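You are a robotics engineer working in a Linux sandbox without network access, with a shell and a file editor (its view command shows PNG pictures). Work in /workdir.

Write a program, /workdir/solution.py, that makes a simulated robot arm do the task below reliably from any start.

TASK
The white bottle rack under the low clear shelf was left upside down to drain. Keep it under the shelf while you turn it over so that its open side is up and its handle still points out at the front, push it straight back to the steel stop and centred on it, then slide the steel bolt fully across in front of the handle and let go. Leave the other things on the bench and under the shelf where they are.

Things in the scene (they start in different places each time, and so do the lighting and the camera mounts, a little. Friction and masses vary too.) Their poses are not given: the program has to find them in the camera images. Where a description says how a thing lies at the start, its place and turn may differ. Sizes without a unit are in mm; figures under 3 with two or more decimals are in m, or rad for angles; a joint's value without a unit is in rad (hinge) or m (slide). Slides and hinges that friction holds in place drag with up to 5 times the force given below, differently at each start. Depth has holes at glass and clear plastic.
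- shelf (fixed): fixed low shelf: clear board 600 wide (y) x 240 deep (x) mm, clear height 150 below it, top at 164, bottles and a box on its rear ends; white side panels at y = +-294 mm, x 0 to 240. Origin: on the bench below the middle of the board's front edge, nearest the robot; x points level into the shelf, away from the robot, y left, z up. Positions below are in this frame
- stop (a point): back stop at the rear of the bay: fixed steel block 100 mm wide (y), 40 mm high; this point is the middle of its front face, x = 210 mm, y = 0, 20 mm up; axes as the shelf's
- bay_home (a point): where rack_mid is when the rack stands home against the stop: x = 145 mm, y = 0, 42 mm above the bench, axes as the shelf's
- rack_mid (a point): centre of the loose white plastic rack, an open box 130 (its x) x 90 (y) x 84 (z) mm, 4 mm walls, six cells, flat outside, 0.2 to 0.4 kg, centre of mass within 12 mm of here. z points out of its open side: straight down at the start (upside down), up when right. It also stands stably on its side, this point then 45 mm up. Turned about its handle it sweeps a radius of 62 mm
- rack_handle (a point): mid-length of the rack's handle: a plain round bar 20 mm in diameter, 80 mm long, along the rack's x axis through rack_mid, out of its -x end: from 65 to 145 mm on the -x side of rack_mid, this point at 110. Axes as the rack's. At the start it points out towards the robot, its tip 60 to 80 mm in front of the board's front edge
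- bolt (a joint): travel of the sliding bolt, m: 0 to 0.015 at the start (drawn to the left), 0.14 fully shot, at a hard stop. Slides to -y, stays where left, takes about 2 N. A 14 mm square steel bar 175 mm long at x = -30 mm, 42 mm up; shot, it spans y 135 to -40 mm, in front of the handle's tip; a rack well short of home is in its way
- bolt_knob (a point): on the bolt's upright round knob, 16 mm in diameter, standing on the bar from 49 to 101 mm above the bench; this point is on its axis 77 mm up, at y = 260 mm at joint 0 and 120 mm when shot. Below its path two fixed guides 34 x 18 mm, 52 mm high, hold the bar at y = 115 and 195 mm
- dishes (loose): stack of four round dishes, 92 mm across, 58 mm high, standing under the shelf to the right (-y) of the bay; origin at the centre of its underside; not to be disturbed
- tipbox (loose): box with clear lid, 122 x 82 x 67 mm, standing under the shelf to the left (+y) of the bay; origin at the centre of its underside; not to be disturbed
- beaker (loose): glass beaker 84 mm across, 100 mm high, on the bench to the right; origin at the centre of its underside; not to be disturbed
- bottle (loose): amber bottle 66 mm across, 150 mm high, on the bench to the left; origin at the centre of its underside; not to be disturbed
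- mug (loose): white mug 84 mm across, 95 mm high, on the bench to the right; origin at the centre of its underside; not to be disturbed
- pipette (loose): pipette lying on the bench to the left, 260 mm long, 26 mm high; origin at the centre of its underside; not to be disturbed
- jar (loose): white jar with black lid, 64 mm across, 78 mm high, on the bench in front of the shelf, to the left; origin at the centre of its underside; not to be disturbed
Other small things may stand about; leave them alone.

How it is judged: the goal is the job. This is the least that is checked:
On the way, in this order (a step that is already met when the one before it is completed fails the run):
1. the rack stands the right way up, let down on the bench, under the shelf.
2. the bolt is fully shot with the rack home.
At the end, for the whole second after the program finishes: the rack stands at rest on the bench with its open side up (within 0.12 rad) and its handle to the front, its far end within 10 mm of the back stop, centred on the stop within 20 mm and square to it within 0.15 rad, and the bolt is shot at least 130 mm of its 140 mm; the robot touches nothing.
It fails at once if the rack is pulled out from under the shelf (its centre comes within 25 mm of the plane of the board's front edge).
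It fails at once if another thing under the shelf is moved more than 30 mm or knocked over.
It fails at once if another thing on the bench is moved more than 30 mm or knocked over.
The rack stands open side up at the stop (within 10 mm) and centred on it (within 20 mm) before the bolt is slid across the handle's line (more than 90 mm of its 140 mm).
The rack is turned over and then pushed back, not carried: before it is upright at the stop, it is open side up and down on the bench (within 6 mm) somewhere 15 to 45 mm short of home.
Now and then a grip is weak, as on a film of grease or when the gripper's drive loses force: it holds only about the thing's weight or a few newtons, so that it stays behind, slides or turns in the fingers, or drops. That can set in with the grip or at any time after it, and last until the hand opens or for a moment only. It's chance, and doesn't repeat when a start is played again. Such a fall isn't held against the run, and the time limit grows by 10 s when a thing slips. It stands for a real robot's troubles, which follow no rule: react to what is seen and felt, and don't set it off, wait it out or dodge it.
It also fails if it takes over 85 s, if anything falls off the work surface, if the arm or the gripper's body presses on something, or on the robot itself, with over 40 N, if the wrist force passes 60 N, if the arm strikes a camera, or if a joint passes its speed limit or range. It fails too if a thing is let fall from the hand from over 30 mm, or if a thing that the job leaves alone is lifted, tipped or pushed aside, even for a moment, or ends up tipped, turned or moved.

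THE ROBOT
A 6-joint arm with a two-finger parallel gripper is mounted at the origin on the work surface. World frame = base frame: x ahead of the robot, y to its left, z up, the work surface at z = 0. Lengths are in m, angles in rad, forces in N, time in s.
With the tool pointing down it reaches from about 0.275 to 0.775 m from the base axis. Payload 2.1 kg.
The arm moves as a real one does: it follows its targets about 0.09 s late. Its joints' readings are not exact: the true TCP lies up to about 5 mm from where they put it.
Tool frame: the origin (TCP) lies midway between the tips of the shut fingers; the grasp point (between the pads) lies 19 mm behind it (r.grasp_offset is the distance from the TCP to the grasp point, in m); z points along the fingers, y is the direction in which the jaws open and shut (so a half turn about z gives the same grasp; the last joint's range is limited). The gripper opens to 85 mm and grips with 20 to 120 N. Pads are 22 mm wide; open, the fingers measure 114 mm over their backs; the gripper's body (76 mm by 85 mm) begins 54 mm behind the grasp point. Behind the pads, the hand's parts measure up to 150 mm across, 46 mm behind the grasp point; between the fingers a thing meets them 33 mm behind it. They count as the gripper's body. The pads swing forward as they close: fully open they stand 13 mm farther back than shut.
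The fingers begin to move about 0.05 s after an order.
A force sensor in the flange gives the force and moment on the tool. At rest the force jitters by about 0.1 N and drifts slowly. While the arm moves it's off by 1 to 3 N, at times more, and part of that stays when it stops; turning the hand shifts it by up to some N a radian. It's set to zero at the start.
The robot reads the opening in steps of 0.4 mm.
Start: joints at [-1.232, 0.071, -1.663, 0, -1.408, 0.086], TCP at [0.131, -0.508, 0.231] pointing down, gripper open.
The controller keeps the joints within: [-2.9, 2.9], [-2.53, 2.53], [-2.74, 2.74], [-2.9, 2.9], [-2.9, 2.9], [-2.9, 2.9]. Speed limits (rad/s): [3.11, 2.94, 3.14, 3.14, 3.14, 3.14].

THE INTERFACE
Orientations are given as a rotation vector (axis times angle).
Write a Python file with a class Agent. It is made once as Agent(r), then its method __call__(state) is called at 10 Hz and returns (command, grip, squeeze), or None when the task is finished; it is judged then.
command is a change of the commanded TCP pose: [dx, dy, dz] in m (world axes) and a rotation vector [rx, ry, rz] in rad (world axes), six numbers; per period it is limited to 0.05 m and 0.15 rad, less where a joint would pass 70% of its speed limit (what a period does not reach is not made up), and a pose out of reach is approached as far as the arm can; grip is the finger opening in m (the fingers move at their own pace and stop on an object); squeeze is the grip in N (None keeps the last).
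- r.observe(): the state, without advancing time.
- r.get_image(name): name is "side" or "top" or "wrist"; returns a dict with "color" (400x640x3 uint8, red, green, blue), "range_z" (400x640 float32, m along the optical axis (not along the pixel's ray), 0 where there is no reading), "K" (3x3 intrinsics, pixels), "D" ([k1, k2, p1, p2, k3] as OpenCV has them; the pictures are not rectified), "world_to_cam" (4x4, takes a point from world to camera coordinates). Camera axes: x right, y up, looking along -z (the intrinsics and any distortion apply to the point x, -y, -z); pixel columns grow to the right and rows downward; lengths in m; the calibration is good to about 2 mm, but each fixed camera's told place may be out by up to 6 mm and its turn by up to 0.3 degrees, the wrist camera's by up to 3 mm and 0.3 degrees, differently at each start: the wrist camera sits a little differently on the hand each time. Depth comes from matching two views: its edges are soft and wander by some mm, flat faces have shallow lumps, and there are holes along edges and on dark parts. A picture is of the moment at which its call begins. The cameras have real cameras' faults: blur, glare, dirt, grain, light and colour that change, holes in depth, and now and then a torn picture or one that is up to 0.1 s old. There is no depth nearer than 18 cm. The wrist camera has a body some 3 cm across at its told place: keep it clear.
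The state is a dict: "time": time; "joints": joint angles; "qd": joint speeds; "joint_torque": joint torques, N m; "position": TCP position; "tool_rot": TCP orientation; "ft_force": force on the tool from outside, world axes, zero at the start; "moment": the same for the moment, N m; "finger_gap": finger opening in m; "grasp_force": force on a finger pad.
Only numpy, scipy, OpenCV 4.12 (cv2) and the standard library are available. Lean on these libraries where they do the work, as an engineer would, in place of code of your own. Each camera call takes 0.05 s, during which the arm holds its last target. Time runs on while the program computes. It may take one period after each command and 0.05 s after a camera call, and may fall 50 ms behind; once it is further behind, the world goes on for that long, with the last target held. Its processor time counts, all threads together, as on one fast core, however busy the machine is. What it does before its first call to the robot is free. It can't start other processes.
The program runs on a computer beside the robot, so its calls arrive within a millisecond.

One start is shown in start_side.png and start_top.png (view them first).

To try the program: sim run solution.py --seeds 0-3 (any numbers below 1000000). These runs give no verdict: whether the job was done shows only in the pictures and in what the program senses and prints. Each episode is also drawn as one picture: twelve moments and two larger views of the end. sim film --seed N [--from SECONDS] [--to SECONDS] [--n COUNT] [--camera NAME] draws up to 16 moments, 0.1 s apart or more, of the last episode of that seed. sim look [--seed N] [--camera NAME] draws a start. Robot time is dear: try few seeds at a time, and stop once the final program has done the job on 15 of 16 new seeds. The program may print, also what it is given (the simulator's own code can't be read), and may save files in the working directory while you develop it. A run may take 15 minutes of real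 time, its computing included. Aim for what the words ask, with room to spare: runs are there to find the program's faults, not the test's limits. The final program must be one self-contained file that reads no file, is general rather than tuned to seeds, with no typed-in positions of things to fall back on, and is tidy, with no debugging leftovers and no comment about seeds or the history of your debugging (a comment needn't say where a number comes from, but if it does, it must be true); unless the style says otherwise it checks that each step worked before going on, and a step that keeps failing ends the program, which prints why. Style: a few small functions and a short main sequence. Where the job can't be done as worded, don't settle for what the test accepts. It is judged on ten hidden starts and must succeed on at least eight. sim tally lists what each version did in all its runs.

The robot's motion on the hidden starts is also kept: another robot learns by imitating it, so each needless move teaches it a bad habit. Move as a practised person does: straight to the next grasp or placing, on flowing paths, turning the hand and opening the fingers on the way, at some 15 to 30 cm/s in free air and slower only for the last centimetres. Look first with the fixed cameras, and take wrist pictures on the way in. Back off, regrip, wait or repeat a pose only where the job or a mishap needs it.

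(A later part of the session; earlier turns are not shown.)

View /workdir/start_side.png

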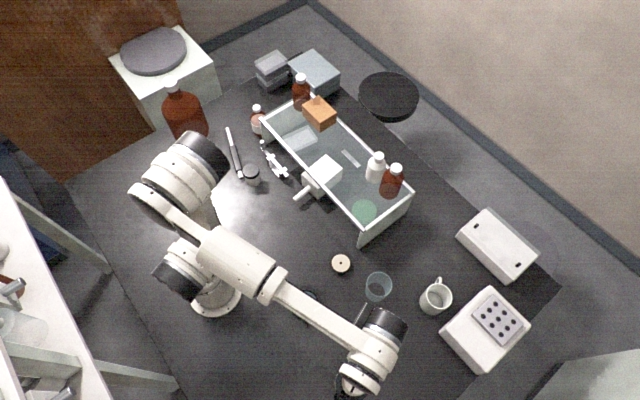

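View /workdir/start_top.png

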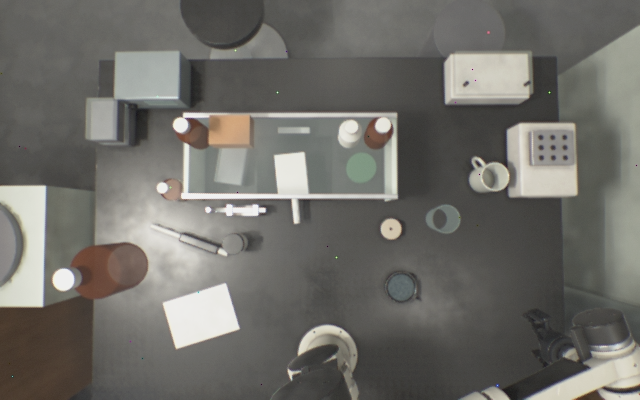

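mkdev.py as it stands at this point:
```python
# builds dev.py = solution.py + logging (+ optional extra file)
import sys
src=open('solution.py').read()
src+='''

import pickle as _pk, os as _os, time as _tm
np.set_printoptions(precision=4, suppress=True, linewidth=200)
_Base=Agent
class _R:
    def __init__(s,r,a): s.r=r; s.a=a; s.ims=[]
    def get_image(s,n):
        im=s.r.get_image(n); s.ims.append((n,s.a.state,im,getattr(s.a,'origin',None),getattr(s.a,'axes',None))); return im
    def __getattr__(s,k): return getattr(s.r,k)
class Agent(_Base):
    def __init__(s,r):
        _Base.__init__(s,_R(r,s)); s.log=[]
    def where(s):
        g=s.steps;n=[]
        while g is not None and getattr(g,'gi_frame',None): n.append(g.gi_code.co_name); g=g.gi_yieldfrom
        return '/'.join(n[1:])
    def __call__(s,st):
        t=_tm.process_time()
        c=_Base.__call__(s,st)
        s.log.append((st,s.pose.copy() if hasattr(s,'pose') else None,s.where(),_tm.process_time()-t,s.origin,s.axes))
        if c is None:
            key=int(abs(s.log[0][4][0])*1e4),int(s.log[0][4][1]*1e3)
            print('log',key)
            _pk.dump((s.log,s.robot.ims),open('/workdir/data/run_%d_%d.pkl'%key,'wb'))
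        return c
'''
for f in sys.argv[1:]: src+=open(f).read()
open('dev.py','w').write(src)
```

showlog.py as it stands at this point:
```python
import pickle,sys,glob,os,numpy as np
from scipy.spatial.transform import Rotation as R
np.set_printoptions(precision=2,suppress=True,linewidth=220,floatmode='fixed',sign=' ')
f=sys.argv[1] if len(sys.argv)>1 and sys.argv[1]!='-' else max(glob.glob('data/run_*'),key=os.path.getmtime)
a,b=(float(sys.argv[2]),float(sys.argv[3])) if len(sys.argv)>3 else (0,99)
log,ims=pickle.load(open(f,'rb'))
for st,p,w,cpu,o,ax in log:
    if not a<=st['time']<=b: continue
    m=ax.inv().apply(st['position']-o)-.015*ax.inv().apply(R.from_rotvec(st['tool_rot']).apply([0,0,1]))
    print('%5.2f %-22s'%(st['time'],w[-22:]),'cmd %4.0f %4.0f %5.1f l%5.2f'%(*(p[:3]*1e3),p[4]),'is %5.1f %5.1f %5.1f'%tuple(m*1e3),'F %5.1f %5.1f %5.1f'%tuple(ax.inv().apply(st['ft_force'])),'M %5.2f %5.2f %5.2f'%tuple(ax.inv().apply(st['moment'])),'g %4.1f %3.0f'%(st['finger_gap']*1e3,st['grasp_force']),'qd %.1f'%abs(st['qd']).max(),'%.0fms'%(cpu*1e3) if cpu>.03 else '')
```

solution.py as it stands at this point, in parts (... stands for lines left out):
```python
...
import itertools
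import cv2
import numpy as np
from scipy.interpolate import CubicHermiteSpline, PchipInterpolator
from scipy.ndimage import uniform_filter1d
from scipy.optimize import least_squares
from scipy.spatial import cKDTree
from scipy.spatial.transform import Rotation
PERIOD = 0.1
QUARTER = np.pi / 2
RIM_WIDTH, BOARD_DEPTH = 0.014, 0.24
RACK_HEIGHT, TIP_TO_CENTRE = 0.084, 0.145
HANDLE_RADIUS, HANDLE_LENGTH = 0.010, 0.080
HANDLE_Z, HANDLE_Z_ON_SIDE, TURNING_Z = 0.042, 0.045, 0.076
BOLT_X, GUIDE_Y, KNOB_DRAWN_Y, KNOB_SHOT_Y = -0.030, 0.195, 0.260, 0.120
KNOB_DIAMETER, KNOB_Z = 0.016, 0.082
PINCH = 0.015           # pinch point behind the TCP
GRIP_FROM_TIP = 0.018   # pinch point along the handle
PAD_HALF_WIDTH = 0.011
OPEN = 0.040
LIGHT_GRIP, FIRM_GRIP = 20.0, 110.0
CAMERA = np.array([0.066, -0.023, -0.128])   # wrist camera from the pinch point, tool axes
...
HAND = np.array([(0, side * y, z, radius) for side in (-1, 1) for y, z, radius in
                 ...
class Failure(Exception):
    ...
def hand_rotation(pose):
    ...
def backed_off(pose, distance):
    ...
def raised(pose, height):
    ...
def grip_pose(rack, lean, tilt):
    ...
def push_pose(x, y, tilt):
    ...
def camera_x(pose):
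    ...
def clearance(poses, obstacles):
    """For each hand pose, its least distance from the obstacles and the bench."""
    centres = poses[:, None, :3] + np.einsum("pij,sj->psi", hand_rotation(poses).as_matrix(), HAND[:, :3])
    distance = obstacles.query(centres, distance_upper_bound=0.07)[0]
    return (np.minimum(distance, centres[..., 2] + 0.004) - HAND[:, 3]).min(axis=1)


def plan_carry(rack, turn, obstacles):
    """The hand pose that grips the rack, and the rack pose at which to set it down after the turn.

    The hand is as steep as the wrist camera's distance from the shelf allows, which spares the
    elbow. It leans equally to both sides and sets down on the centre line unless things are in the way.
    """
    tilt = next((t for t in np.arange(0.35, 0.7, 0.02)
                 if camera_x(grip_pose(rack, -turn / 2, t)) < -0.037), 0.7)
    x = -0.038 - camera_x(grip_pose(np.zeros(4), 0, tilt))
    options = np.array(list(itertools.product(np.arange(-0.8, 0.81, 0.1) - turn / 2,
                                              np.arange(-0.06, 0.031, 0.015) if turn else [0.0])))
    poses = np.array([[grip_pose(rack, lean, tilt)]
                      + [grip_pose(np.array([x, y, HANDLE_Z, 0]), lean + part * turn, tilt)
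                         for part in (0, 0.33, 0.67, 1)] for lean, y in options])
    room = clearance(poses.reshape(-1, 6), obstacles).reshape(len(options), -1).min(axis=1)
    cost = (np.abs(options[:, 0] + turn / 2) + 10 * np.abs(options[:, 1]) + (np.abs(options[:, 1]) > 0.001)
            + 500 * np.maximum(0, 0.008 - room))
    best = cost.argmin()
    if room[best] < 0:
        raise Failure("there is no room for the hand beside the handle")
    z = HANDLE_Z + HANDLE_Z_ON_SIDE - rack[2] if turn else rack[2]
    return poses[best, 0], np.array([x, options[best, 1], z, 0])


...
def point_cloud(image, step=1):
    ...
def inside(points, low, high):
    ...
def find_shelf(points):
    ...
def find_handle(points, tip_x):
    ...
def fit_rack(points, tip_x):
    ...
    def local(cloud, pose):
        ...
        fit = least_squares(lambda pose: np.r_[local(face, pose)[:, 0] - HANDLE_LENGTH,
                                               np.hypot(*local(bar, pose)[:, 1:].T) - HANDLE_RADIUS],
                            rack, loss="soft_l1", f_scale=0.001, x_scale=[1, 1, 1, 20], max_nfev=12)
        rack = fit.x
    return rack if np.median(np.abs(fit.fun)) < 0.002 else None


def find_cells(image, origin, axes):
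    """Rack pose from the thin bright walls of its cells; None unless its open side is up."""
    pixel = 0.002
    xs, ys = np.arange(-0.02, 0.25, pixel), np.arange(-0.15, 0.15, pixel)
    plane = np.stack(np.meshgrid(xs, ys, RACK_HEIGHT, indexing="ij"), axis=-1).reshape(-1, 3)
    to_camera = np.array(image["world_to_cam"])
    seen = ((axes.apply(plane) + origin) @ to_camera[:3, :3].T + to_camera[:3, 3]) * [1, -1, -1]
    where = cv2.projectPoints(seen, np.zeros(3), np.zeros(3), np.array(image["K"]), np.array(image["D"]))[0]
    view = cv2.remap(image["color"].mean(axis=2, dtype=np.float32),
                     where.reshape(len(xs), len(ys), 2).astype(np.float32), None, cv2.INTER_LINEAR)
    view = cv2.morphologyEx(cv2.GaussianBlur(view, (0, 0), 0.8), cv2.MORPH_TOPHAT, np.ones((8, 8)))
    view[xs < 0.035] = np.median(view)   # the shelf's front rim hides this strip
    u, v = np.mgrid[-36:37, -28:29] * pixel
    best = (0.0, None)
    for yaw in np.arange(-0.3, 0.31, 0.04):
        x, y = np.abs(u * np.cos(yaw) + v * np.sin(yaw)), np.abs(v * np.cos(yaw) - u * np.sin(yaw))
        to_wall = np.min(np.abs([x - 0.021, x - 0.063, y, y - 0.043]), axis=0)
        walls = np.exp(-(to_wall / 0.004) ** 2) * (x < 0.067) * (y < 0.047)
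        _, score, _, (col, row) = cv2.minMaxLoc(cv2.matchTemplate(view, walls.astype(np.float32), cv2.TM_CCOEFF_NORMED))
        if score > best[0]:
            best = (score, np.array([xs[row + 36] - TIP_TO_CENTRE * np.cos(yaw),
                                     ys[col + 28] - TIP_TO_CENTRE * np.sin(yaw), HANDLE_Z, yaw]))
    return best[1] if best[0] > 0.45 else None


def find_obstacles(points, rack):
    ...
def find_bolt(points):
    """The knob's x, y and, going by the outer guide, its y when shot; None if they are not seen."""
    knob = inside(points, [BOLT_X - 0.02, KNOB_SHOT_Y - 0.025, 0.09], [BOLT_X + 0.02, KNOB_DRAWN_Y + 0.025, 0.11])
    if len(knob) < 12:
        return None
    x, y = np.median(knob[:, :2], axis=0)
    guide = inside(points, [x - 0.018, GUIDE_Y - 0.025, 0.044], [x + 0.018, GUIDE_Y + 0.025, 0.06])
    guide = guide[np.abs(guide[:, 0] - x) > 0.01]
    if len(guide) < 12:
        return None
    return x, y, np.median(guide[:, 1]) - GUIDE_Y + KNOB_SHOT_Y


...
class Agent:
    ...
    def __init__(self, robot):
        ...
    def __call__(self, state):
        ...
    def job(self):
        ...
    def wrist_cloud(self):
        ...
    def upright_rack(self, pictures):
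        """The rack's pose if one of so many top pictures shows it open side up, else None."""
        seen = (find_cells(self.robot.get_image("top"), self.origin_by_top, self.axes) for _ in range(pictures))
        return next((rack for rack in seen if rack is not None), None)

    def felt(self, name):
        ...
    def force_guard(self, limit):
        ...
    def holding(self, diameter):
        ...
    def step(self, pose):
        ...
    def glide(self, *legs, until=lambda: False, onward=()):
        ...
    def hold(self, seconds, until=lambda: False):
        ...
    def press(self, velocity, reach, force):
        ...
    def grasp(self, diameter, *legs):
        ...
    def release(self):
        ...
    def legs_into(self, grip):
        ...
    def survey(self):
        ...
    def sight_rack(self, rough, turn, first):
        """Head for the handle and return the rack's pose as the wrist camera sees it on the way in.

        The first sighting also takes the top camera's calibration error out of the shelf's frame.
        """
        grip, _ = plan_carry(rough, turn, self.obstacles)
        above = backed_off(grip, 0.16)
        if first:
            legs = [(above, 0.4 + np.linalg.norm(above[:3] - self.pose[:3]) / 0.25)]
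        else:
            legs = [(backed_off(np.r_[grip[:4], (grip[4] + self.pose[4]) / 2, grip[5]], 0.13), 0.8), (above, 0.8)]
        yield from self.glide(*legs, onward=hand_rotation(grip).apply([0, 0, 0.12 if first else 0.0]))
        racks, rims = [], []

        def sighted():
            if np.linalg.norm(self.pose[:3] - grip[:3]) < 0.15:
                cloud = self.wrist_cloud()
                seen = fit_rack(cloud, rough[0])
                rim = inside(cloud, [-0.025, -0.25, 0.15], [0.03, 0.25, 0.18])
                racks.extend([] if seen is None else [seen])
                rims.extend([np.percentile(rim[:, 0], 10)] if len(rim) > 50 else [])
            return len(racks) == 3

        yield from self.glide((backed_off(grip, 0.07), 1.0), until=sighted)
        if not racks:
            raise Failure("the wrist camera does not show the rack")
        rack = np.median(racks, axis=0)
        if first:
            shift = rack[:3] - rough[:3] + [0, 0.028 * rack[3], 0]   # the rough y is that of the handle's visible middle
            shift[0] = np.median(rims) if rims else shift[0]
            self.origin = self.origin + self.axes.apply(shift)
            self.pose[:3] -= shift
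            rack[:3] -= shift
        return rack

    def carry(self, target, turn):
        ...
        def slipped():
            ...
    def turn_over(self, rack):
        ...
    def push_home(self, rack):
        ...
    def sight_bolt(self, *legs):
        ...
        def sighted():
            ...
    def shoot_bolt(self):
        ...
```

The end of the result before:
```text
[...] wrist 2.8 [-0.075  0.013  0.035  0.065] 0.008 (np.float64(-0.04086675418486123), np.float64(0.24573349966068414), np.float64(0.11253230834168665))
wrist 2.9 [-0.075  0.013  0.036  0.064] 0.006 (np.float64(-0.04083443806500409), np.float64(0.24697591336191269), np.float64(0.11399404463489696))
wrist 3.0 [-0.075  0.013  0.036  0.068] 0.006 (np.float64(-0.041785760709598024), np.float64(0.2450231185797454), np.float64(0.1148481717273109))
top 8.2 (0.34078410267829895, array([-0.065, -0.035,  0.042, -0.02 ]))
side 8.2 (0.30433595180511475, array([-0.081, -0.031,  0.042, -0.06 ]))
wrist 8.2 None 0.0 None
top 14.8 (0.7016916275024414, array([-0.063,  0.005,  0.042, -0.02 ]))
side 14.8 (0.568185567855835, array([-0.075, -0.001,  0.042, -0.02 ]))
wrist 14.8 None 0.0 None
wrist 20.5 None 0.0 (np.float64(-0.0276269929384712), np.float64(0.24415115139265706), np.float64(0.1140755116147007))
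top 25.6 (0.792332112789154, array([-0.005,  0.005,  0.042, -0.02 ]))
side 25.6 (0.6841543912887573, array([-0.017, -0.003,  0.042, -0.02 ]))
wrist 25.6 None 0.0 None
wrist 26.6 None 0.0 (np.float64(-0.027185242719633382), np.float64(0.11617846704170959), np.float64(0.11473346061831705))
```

```bash
cd /workdir; python3 - <<'E'
s=open('solution.py').read()
s=s.replace("best[0] > 0.45","best[0] > 0.48").replace("np.arange(-0.3, 0.31, 0.04)","np.arange(-0.32, 0.33, 0.04)")
s=s.replace('''        racks, rims = [], []
''','''        racks, bolts = [], []
''').replace('''                seen = fit_rack(cloud, rough[0])
                rim = inside(cloud, [-0.025, -0.25, 0.15], [0.03, 0.25, 0.18])
                racks.extend([] if seen is None else [seen])
                rims.extend([np.percentile(rim[:, 0], 10)] if len(rim) > 50 else [])
''','''                for found, seen in ((racks, fit_rack(cloud, rough[0])), (bolts, find_bolt(cloud))):
                    if seen is not None:
                        found.append(seen)
''').replace('''            shift = rack[:3] - rough[:3] + [0, 0.028 * rack[3], 0]   # the rough y is that of the handle's visible middle
            shift[0] = np.median(rims) if rims else shift[0]
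''','''            shift = rack[:3] - rough[:3]
            if bolts:
                shift[:2] = np.median(bolts, axis=0)[[0, 2]] - [BOLT_X, KNOB_SHOT_Y]
''').replace("inside(points, [BOLT_X - 0.02, KNOB_SHOT_Y - 0.025, 0.09], [BOLT_X + 0.02, KNOB_DRAWN_Y + 0.025, 0.11])","inside(points, [BOLT_X - 0.022, KNOB_SHOT_Y - 0.025, 0.088], [BOLT_X + 0.018, KNOB_DRAWN_Y + 0.025, 0.112])")
open('solution.py','w').write(s)
E
cat > extra_trace.py <<'E'

def _tr(name):
    f=globals()[name]
    def g(*a,**k):
        r=f(*a,**k); print('   %5.1f'%_A[0].state['time'],name,np.array(r) if r is not None and name!='plan_carry' else r); return r
    globals()[name]=g
_A=[]
for _n in ('fit_rack','find_bolt','find_cells','plan_carry'): _tr(_n)
_i=Agent.__init__
def _init(s,r): _i(s,r); _A.append(s)
Agent.__init__=_init
_p=Agent.press
def _press(s,*a):
    p0=s.pose.copy(); r=yield from _p(s,*a); print('   %5.1f press'%s.state['time'],r,'went',(s.pose-p0)[:3],'at',s.pose[:3]); return r
Agent.press=_press
E
rm data/run_*; python3 mkdev.py extra_trace.py; sim run dev.py --seeds 1-4
```

```text
seed 1: ran (26.55 s)
  peaks (forces smoothed over 0.04 s; joint_speed as a share of its limit): {'wrist_N': 29.55, 'joint_speed': 0.54}
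  printed:
         0.0 plan_carry (array([-0.0504, -0.0074,  0.042 ,  0.    , -0.7854,  0.39  ]), array([-0.0684,  0.    ,  0.045 ,  0.    ]))
         2.8 fit_rack [-0.0738 -0.0117  0.042  -0.0174]
         2.8 find_bolt [-0.0332  0.2442  0.1037]
         2.9 fit_rack [-0.0738 -0.012   0.042  -0.016 ]
         2.9 find_bolt [-0.032   0.2443  0.1048]
         3.0 fit_rack [-0.0736 -0.0118  0.0421 -0.0222]
         3.0 find_bolt [-0.0323  0.2436  0.1035]
         3.0 plan_carry (array([-0.0535,  0.0042,  0.042 , -0.0174, -0.7854,  0.37  ]), array([-0.0712,  0.    ,  0.045 ,  0.    ]))
         8.1 press True went [ 0.      0.     -0.0078] at [-0.0532  0.      0.0422]
         8.3 find_cells None
         8.3 plan_carry (array([-0.0532,  0.    ,  0.045 ,  0.    , -0.7854,  0.37  ]), array([-0.0712,  0.    ,  0.042 ,  0.    ]))
        14.2 press True went [ 0.      0.     -0.0065] at [-0.0532  0.      0.0405]
        14.3 find_cells [-0.079 -0.01   0.042 -0.   ]
        18.6 press True went [0.012 0.    0.   ] at [-0.0092  0.      0.049 ]
        18.6 find_cells [-0.007 -0.01   0.042 -0.   ]
        19.9 find_bolt [-0.027   0.2616  0.1237]
        24.1 press True went [ 0.     -0.0091  0.    ] at [-0.027   0.1206  0.082 ]
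        25.2 find_bolt [-0.0264  0.1254  0.1235]
    log (4911, 83)
seed 2: ran (25.35 s)
  peaks (forces smoothed over 0.04 s; joint_speed as a share of its limit): {'wrist_N': 47.96, 'joint_speed': 0.56}
  printed:
         0.0 plan_carry (array([-0.0476,  0.0248,  0.042 ,  0.    , -0.7854,  0.41  ]), array([-0.0655,  0.    ,  0.045 ,  0.    ]))
         2.0 fit_rack [-0.078   0.0301  0.0408 -0.0957]
         2.0 find_bolt [-0.043   0.2488  0.1171]
         2.2 fit_rack [-0.0779  0.0302  0.0409 -0.0959]
         2.2 find_bolt [-0.0431  0.2481  0.116 ]
         2.4 fit_rack [-0.078   0.0303  0.0409 -0.0975]
         2.4 find_bolt [-0.0419  0.2483  0.116 ]
         2.4 plan_carry (array([-0.0471,  0.0325,  0.042 , -0.0959, -0.7854,  0.35  ]), array([-0.0741,  0.    ,  0.045 ,  0.    ]))
         7.2 press True went [ 0.      0.     -0.0065] at [-0.0561  0.      0.0435]
         7.4 find_cells None
         7.4 plan_carry (array([-0.0561,  0.    ,  0.045 ,  0.    , -0.7854,  0.35  ]), array([-0.0741,  0.    ,  0.042 ,  0.    ]))
        13.1 press True went [ 0.      0.     -0.0052] at [-0.0561 -0.      0.0418]
        13.2 find_cells [-0.081  0.     0.042 -0.   ]
        17.7 press True went [0.014 0.    0.   ] at [-0.0072  0.      0.049 ]
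        17.7 find_cells [-0.0029  0.0038  0.042  -0.04  ]
        18.9 find_bolt [-0.0276  0.2514  0.1211]
        22.9 press True went [ 0.     -0.0065  0.    ] at [-0.0276  0.1206  0.082 ]
        24.0 find_bolt [-0.0261  0.1232  0.1215]
    log (4567, -139)
seed 3: ran (25.9 s, 0.05 s of it while the program computed)
  peaks (forces smoothed over 0.04 s; joint_speed as a share of its limit): {'wrist_N': 35.56, 'joint_speed': 0.54}
  printed:
         0.0 plan_carry (array([-0.0541,  0.0043,  0.042 ,  0.    , -0.7854,  0.37  ]), array([-0.0712,  0.    ,  0.045 ,  0.    ]))
         2.6 fit_rack [-0.082   0.0085  0.041  -0.0806]
         2.6 find_bolt [-0.0365  0.2493  0.1147]
         2.8 fit_rack [-0.082   0.0083  0.0409 -0.0787]
         2.8 find_bolt [-0.0365  0.249   0.1141]
         2.9 fit_rack [-0.082   0.0083  0.0408 -0.0791]
         2.9 find_bolt [-0.0359  0.2496  0.1129]
         2.9 plan_carry (array([-0.0575,  0.0128,  0.042 , -0.0791, -0.7854,  0.35  ]), array([-0.0741,  0.    ,  0.045 ,  0.    ]))
         7.8 press True went [ 0.      0.     -0.0065] at [-0.0561  0.      0.0435]
         8.0 find_cells None
         8.0 plan_carry (array([-0.0561,  0.    ,  0.045 ,  0.    , -0.7854,  0.35  ]), array([-0.0741,  0.    ,  0.042 ,  0.    ]))
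        13.8 press True went [ 0.      0.     -0.0078] at [-0.0561 -0.      0.0392]
        14.0 find_cells [-0.081 -0.01   0.042 -0.   ]
        18.1 press True went [0.011 0.    0.   ] at [-0.0102  0.      0.049 ]
        18.1 find_cells [-0.003 -0.012  0.042 -0.   ]
        19.4 find_bolt [-0.0271  0.2579  0.1245]
        23.4 press True went [ 0.     -0.0065  0.    ] at [-0.0271  0.124   0.082 ]
        24.6 find_bolt [-0.0268  0.1273  0.1249]
    log (4906, -27)
seed 4: ran (25.95 s)
  peaks (forces smoothed over 0.04 s; joint_speed as a share of its limit): {'wrist_N': 43.21, 'joint_speed': 0.52}
  printed:
         0.0 plan_carry (array([-0.0454,  0.0032,  0.042 ,  0.    , -0.7854,  0.43  ]), array([-0.0626,  0.    ,  0.045 ,  0.    ]))
         2.6 fit_rack [-0.0683  0.0049  0.0441 -0.0655]
         2.6 find_bolt [-0.0335  0.2494  0.1162]
         2.8 fit_rack [-0.0681  0.0049  0.0442 -0.0687]
         2.8 find_bolt [-0.0331  0.2497  0.1155]
         3.0 fit_rack [-0.0682  0.0046  0.0442 -0.064 ]
         3.0 find_bolt [-0.0328  0.2492  0.1145]
         3.0 plan_carry (array([-0.0471,  0.0082,  0.042 , -0.0655, -0.7854,  0.37  ]), array([-0.0712,  0.    ,  0.045 ,  0.    ]))
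         7.9 press True went [ 0.      0.     -0.0065] at [-0.0532  0.      0.0435]
         8.1 find_cells None
         8.1 plan_carry (array([-0.0532,  0.    ,  0.045 ,  0.    , -0.7854,  0.37  ]), array([-0.0712,  0.    ,  0.042 ,  0.    ]))
        13.8 press True went [ 0.      0.     -0.0039] at [-0.0532  0.      0.0431]
        14.1 find_cells [-0.0829 -0.0058  0.042   0.04  ]
        18.2 press True went [0.011 0.    0.   ] at [-0.0102  0.      0.049 ]
        18.2 find_cells [-0.007  0.     0.042 -0.   ]
        19.4 find_bolt [-0.0271  0.2529  0.1212]
        23.5 press True went [ 0.     -0.0078  0.    ] at [-0.0271  0.1194  0.082 ]
        24.6 find_bolt [-0.0256  0.1225  0.1222]
    log (5367, -41)
seed 1 drawn, picture: /workdir/pics/film_25_1.png
seed 2 drawn, picture: /workdir/pics/film_25_2.png
seed 3 drawn, picture: /workdir/pics/film_25_3.png
seed 4 drawn, picture: /workdir/pics/film_25_4.png
4 run
```

```bash
cd /workdir; cat > peaks.py <<'E'
import pickle,glob,sys,numpy as np
np.set_printoptions(precision=1,suppress=True)
for f in sorted(glob.glob('data/run_*')):
    log,ims=pickle.load(open(f,'rb'));print(f,'q3min %.2f'%min(l[0]['joints'][2] for l in log),end=' ')
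    F=np.array([l[5].inv().apply(l[0]['ft_force']) for l in log]);from scipy.ndimage import median_filter
    D=F-median_filter(F,(61,1),mode='nearest');n=np.linalg.norm(D,axis=1)
    for i in range(1,len(n)-1):
        if n[i]>12 and n[i]==n[max(0,i-6):i+7].max(): print('| %.1f'%log[i][0]['time'],log[i-1][2].split('/')[:2],D[i],end=' ')
    print()
E
python3 peaks.py; python3 showlog.py data/run_4567_-139.pkl 15.5 18.2; python3 showlog.py data/run_5367_-41.pkl 16.8 18.6;  python3 showlog.py data/run_4567_-139.pkl 20.3 23.2
```

View /workdir/pics/film_25_3.png

```text
data/run_4567_-139.pkl q3min -2.73 | 17.9 ['shoot_bolt', 'glide'] [-33.7  -0.9  26.8] | 22.9 ['shoot_bolt', '_press'] [  1.2  16.7 -11.9] 
data/run_4906_-27.pkl q3min -2.65 | 13.8 ['turn_over', 'carry'] [-8.2  1.4 10.2] | 18.3 ['shoot_bolt', 'glide'] [-25.    1.4  18.4] | 23.4 ['shoot_bolt', '_press'] [-22.8  15.7  10.6] 
data/run_4911_83.pkl q3min -2.58 | 18.8 ['shoot_bolt', 'glide'] [-21.6   1.3  15.2] | 24.1 ['shoot_bolt', '_press'] [-17.1  11.9   2.5] 
data/run_5367_-41.pkl q3min -2.46 | 18.4 ['shoot_bolt', 'glide'] [-31.8   4.4  22.4] | 22.6 ['shoot_bolt', 'glide'] [  0.3   3.9 -12.8] | 23.5 ['shoot_bolt', '_press'] [ -7.1  10.7 -10.5] 
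15.50 push_home/glide        cmd  -57    0  51.1 l 0.00 is -70.2  -0.2  51.8 F  -3.0   1.7  -0.2 M -0.02  0.59 -0.02 g  0.0   1 qd 0.3 
15.60 push_home/glide        cmd  -51    0  50.7 l 0.00 is -63.4  -0.2  51.6 F  -3.0   1.0  -0.2 M -0.01  0.60 -0.02 g  0.0   1 qd 0.3 
15.70 push_home/glide        cmd  -44    0  50.3 l 0.00 is -56.5  -0.2  51.2 F  -2.3   1.3   0.2 M -0.01  0.60 -0.00 g  0.0   1 qd 0.3 
15.80 push_home/glide        cmd  -38    0  50.0 l 0.00 is -49.6  -0.1  50.8 F  -2.5   1.9   0.3 M -0.01  0.62 -0.02 g  0.0   1 qd 0.3 
15.90 push_home/glide        cmd  -32    0  49.6 l 0.00 is -43.0   0.0  50.4 F  -2.4   2.0  -0.0 M -0.01  0.65 -0.01 g  0.0   1 qd 0.3 
16.00 push_home/glide        cmd  -27    0  49.3 l 0.00 is -36.8   0.2  50.0 F  -3.4   0.7   0.5 M -0.02  0.65 -0.01 g  0.0   1 qd 0.3 
16.10 push_home/glide        cmd  -24    0  49.1 l 0.00 is -31.4   0.3  49.7 F  -3.9   1.7   1.1 M -0.01  0.68 -0.01 g  0.0   1 qd 0.3 
16.20 push_home/glide        cmd  -21    0  49.0 l 0.00 is -26.9   0.1  49.4 F  -3.7   1.2   1.5 M -0.01  0.66 -0.00 g  0.0   1 qd 0.2 
16.30 push_home/_press/press cmd  -20    0  49.0 l 0.00 is -23.5  -0.0  49.3 F  -3.7   1.5   1.9 M -0.00  0.68 -0.01 g  0.0   2 qd 0.1 
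16.40 push_home/_press/press cmd  -19    0  49.0 l 0.00 is -21.3  -0.2  49.2 F  -3.7   1.4   1.6 M  0.01  0.67 -0.01 g  0.0   2 qd 0.1 
16.50 push_home/_press/press cmd  -18    0  49.0 l 0.00 is -20.1  -0.4  49.3 F  -2.4   1.2   0.0 M -0.01  0.67 -0.01 g  0.0   1 qd 0.0 
16.60 push_home/_press/press cmd  -17    0  49.0 l 0.00 is -19.1  -0.5  49.3 F  -2.8   1.2  -0.2 M -0.02  0.68 -0.02 g  0.0   1 qd 0.0 
16.70 push_home/_press/press cmd  -16    0  49.0 l 0.00 is -18.1  -0.5  49.3 F  -2.7   1.5  -0.2 M -0.01  0.67 -0.02 g  0.0   1 qd 0.0 
16.80 push_home/_press/press cmd  -15    0  49.0 l 0.00 is -17.1  -0.3  49.3 F  -2.8   1.0  -0.3 M -0.01  0.67 -0.01 g  0.0   1 qd 0.0 
16.90 push_home/_press/press cmd  -14    0  49.0 l 0.00 is -16.0  -0.2  49.3 F  -2.9   0.9   0.3 M -0.02  0.67 -0.02 g  0.0   1 qd 0.0 
17.00 push_home/_press/press cmd  -13    0  49.0 l 0.00 is -15.0  -0.2  49.3 F  -2.7   0.8  -0.2 M -0.01  0.68 -0.02 g  0.0   1 qd 0.0 
17.10 push_home/_press/press cmd  -12    0  49.0 l 0.00 is -14.0  -0.1  49.3 F  -3.0   1.5  -0.0 M -0.01  0.67 -0.02 g  0.0   1 qd 0.0 
17.20 push_home/_press/press cmd  -11    0  49.0 l 0.00 is -13.0  -0.1  49.3 F  -3.2   1.2   0.1 M -0.01  0.67 -0.02 g  0.0   1 qd 0.0 
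17.30 push_home/_press/press cmd  -10    0  49.0 l 0.00 is -12.0  -0.1  49.3 F  -3.3   1.3   0.2 M -0.01  0.68 -0.02 g  0.0   1 qd 0.0 
17.40 push_home/_press/press cmd   -9    0  49.0 l 0.00 is -11.0  -0.1  49.3 F  -3.5   1.4   0.2 M -0.00  0.67 -0.01 g  0.0   1 qd 0.0 
17.50 push_home/_press/press cmd   -8    0  49.0 l 0.00 is -10.0  -0.2  49.3 F  -2.9   1.2  -0.0 M -0.01  0.68 -0.02 g  0.0   1 qd 0.0 
17.60 push_home/_press/press cmd   -7    0  49.0 l 0.00 is  -9.2  -0.2  49.1 F -10.2   0.7   5.6 M -0.09  1.28 -0.06 g  0.0   5 qd 0.0 
17.70 shoot_bolt/glide       cmd   -9   -0  49.1 l 0.00 is  -8.8  -0.2  48.8 F -28.9   0.8  22.1 M -0.03  2.34 -0.02 g -0.0  14 qd 0.0 
17.85 shoot_bolt/glide       cmd  -13   -1  51.0 l 0.00 is  -8.7  -0.2  48.7 F -34.9   0.3  27.1 M -0.12  2.82 -0.09 g -0.0  17 qd 0.0 
17.95 shoot_bolt/glide       cmd  -19    0  57.0 l 0.00 is  -9.5  -0.5  49.4 F  -1.0   1.2  -0.1 M -0.00  0.38 -0.01 g  0.0   0 qd 0.1 
18.05 _bolt/sight_bolt/glide cmd  -25    3  64.5 l 0.00 is -13.9  -0.5  51.8 F  -0.2   1.1   0.2 M -0.02  0.36 -0.01 g  0.0   0 qd 0.4 
18.15 _bolt/sight_bolt/glide cmd  -31   10  74.1 l 0.00 is -19.7   0.3  57.9 F  -0.4   1.0  -0.6 M -0.03  0.36 -0.02 g  6.0   0 qd 0.5 
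16.80 push_home/glide        cmd  -26    0  49.3 l 0.00 is -34.0  -0.0  50.8 F   0.6  -0.7  -0.2 M -0.02  0.57  0.02 g  0.0   1 qd 0.3 
16.90 push_home/glide        cmd  -23    0  49.1 l 0.00 is -29.0  -0.0  50.3 F   0.3  -0.7  -0.2 M -0.02  0.59  0.02 g  0.0   1 qd 0.3 
17.00 push_home/glide        cmd  -21    0  49.0 l 0.00 is -25.2  -0.1  49.8 F   0.2  -0.4  -0.5 M -0.02  0.60  0.01 g  0.0   1 qd 0.2 
17.10 push_home/_press/press cmd  -20    0  49.0 l 0.00 is -22.7  -0.2  49.3 F   0.3  -0.5  -0.6 M -0.01  0.59  0.02 g  0.0   1 qd 0.1 
17.20 push_home/_press/press cmd  -19    0  49.0 l 0.00 is -21.6  -0.3  48.8 F  -2.2  -0.4   3.1 M  0.00  0.58  0.01 g -0.0   2 qd 0.0 
17.30 push_home/_press/press cmd  -18    0  49.0 l 0.00 is -20.4  -0.2  49.0 F   0.2  -0.3  -0.4 M -0.02  0.60  0.01 g  0.0   1 qd 0.0 
17.40 push_home/_press/press cmd  -17    0  49.0 l 0.00 is -19.2  -0.2  49.2 F   0.6  -0.5  -0.2 M -0.02  0.60  0.01 g  0.0   1 qd 0.0 
17.50 push_home/_press/press cmd  -16    0  49.0 l 0.00 is -18.1  -0.2  49.2 F   0.8  -0.3  -0.5 M -0.02  0.59  0.01 g  0.0   1 qd 0.0 
17.60 push_home/_press/press cmd  -15    0  49.0 l 0.00 is -17.1  -0.2  49.3 F   0.8  -0.7  -0.5 M -0.01  0.60  0.01 g  0.0   1 qd 0.0 
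17.70 push_home/_press/press cmd  -14    0  49.0 l 0.00 is -16.0  -0.2  49.3 F   0.6  -0.1  -0.6 M -0.01  0.60  0.02 g  0.0   1 qd 0.0 
17.80 push_home/_press/press cmd  -13    0  49.0 l 0.00 is -15.0  -0.2  49.3 F   0.5  -0.4  -0.4 M -0.02  0.59  0.01 g  0.0   1 qd 0.0 
17.90 push_home/_press/press cmd  -12    0  49.0 l 0.00 is -14.0  -0.2  49.3 F   0.4  -0.1  -0.9 M -0.01  0.60  0.01 g  0.0   1 qd 0.0 
18.00 push_home/_press/press cmd  -11    0  49.0 l 0.00 is -13.0  -0.2  49.3 F   0.3  -0.3  -0.6 M -0.01  0.61  0.01 g  0.0   1 qd 0.0 
18.10 push_home/_press/press cmd  -10    0  49.0 l 0.00 is -12.3  -0.2  49.1 F  -5.6   0.4   0.2 M  0.16  1.48  0.15 g -0.0   4 qd 0.0 
18.20 shoot_bolt/glide       cmd  -12   -0  49.1 l 0.00 is -11.9  -0.2  48.6 F -22.4   2.5  17.0 M  0.50  2.34  0.38 g -0.0  12 qd 0.0 
18.35 shoot_bolt/glide       cmd  -16   -1  51.0 l 0.00 is -11.7  -0.3  48.5 F -30.0   3.8  22.5 M  0.72  2.94  0.54 g -0.0  16 qd 0.0 
18.45 shoot_bolt/glide       cmd  -22    0  57.0 l 0.00 is -12.7  -0.4  49.3 F   1.7  -0.6   0.2 M -0.02  0.27  0.01 g  0.0   0 qd 0.1 
18.55 _bolt/sight_bolt/glide cmd  -28    3  64.5 l 0.00 is -16.8  -1.1  51.8 F   2.1  -1.2  -0.3 M -0.05  0.29 -0.00 g  0.0   0 qd 0.3 
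20.30 shoot_bolt/grasp/glide cmd  -37  251 102.8 l 0.00 is -46.2 251.7 124.0 F  -0.8   1.0   0.9 M -0.01  0.27 -0.02 g 40.0   0 qd 0.3 
20.40 shoot_bolt/grasp/glide cmd  -33  251  92.7 l 0.00 is -41.5 251.2 113.1 F  -0.2   1.5   0.6 M -0.01  0.28 -0.02 g 40.0   0 qd 0.4 
20.50 shoot_bolt/grasp/glide cmd  -29  251  85.2 l 0.00 is -36.5 250.9 101.8 F  -1.0   1.8   0.2 M -0.02  0.28 -0.02 g 40.0   0 qd 0.4 
20.60 shoot_bolt/grasp/glide cmd  -28  251  82.0 l 0.00 is -32.3 250.5  91.6 F  -0.5   1.7   0.2 M -0.02  0.29 -0.01 g 40.0   0 qd 0.3 
20.70 _bolt/grasp/hold/glide cmd  -28  251  82.0 l 0.00 is -29.4 250.3  84.3 F  -0.3   1.8  -0.2 M -0.02  0.29 -0.02 g 40.0   0 qd 0.2 
20.80 _bolt/grasp/hold/glide cmd  -28  251  82.0 l 0.00 is -28.1 250.4  81.6 F  -0.6   1.1   0.3 M -0.02  0.29 -0.02 g 34.0   0 qd 0.0 
20.90 _bolt/grasp/hold/glide cmd  -28  251  82.0 l 0.00 is -27.5 251.0  82.1 F  -2.4   2.5   0.2 M  0.28  0.53  0.16 g 19.1   1 qd 0.0 
21.00 shoot_bolt/glide       cmd  -28  250  82.0 l 0.00 is -27.4 251.0  82.3 F  -3.1   1.6  -5.1 M -0.14  1.12  0.03 g 15.2  21 qd 0.0 
21.10 shoot_bolt/glide       cmd  -28  244  82.0 l 0.00 is -27.5 251.0  82.4 F  -1.4   3.7  -6.6 M  0.16  0.99  0.14 g 15.2  20 qd 0.0 
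21.20 shoot_bolt/glide       cmd  -28  236  82.0 l 0.00 is -27.5 249.0  82.4 F  -0.7   3.8  -6.0 M  0.19  0.70  0.15 g 15.2  20 qd 0.1 
21.30 shoot_bolt/glide       cmd  -28  226  82.0 l 0.00 is -27.5 243.3  82.3 F  -0.1   4.7  -6.4 M  0.18  0.66  0.17 g 15.2  20 qd 0.2 
21.40 shoot_bolt/glide       cmd  -28  214  82.0 l 0.00 is -27.5 234.5  82.3 F   0.3   3.8  -7.4 M  0.22  0.71  0.19 g 15.2  20 qd 0.3 
21.50 shoot_bolt/glide       cmd  -28  201  82.0 l 0.00 is -27.5 223.7  82.3 F   1.2   4.3  -8.1 M  0.22  0.74  0.20 g 15.2  20 qd 0.4 
21.60 shoot_bolt/glide       cmd  -28  187  82.0 l 0.00 is -27.5 211.5  82.3 F   0.7   3.6  -8.7 M  0.21  0.74  0.20 g 15.2  20 qd 0.5 
21.70 shoot_bolt/glide       cmd  -28  174  82.0 l 0.00 is -27.6 198.4  82.2 F   1.7   3.4  -9.2 M  0.22  0.72  0.20 g 15.2  20 qd 0.5 
21.80 shoot_bolt/glide       cmd  -28  161  82.0 l 0.00 is -27.6 184.8  82.2 F   2.9   3.4 -11.6 M  0.20  0.68  0.21 g 15.2  20 qd 0.5 
21.90 shoot_bolt/glide       cmd  -28  149  82.0 l 0.00 is -27.6 171.3  82.2 F   3.7   3.0 -11.4 M  0.21  0.65  0.21 g 15.2  20 qd 0.5 
22.00 shoot_bolt/glide       cmd  -28  139  82.0 l 0.00 is -27.7 158.6  82.2 F   4.8   3.3 -12.8 M  0.20  0.61  0.22 g 15.2  20 qd 0.5 
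22.10 shoot_bolt/glide       cmd  -28  132  82.0 l 0.00 is -27.7 147.2  82.2 F   4.6   3.4 -12.8 M  0.18  0.59  0.20 g 15.2  20 qd 0.5 
22.20 shoot_bolt/glide       cmd  -28  128  82.0 l 0.00 is -27.7 137.7  82.2 F   4.6   3.6 -13.3 M  0.17  0.56  0.19 g 15.2  20 qd 0.4 
22.30 shoot_bolt/glide       cmd  -28  127  82.0 l 0.00 is -27.7 130.7  82.2 F   5.3   3.3 -13.8 M  0.16  0.53  0.20 g 15.2  20 qd 0.2 
22.40 hoot_bolt/_press/press cmd  -28  126  82.0 l 0.00 is -27.7 126.7  82.1 F   5.2   2.6 -13.7 M  0.14  0.54  0.19 g 15.2  20 qd 0.1 
22.50 hoot_bolt/_press/press cmd  -28  124  82.0 l 0.00 is -27.7 125.7  82.1 F   4.4   2.9 -12.9 M  0.14  0.51  0.16 g 15.2  20 qd 0.1 
22.60 hoot_bolt/_press/press cmd  -28  123  82.0 l 0.00 is -27.7 124.8  82.1 F   4.7   2.8 -12.9 M  0.16  0.49  0.15 g 15.2  20 qd 0.1 
22.70 hoot_bolt/_press/press cmd  -28  122  82.0 l 0.00 is -27.8 123.5  82.1 F   5.0   3.2 -12.4 M  0.14  0.47  0.16 g 15.2  20 qd 0.1 
22.80 hoot_bolt/_press/press cmd  -28  121  82.0 l 0.00 is -27.8 122.2  82.1 F   4.8   3.0 -12.6 M  0.14  0.46  0.16 g 15.2  20 qd 0.1 
22.90 olt/release/hold/glide cmd  -28  121  82.0 l 0.00 is -27.7 121.8  82.1 F   0.4  18.1 -11.6 M  2.37  1.09  1.36 g 15.2  21 qd 0.1 
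23.00 olt/release/hold/glide cmd  -28  121  82.0 l 0.00 is -27.4 120.9  82.5 F  -1.5   0.5   0.3 M -0.06  0.32 -0.05 g 21.2   0 qd 0.0 
23.10 shoot_bolt/glide       cmd  -29  121  84.8 l 0.00 is -27.2 120.0  82.8 F  -0.7   1.6   0.6 M -0.02  0.28 -0.03 g 36.1   0 qd 0.0 
23.20 shoot_bolt/glide       cmd  -33  121  92.2 l 0.00 is -27.8 119.7  83.0 F  -0.6   1.6   0.2 M -0.02  0.29 -0.01 g 40.0   0 qd 0.1
```

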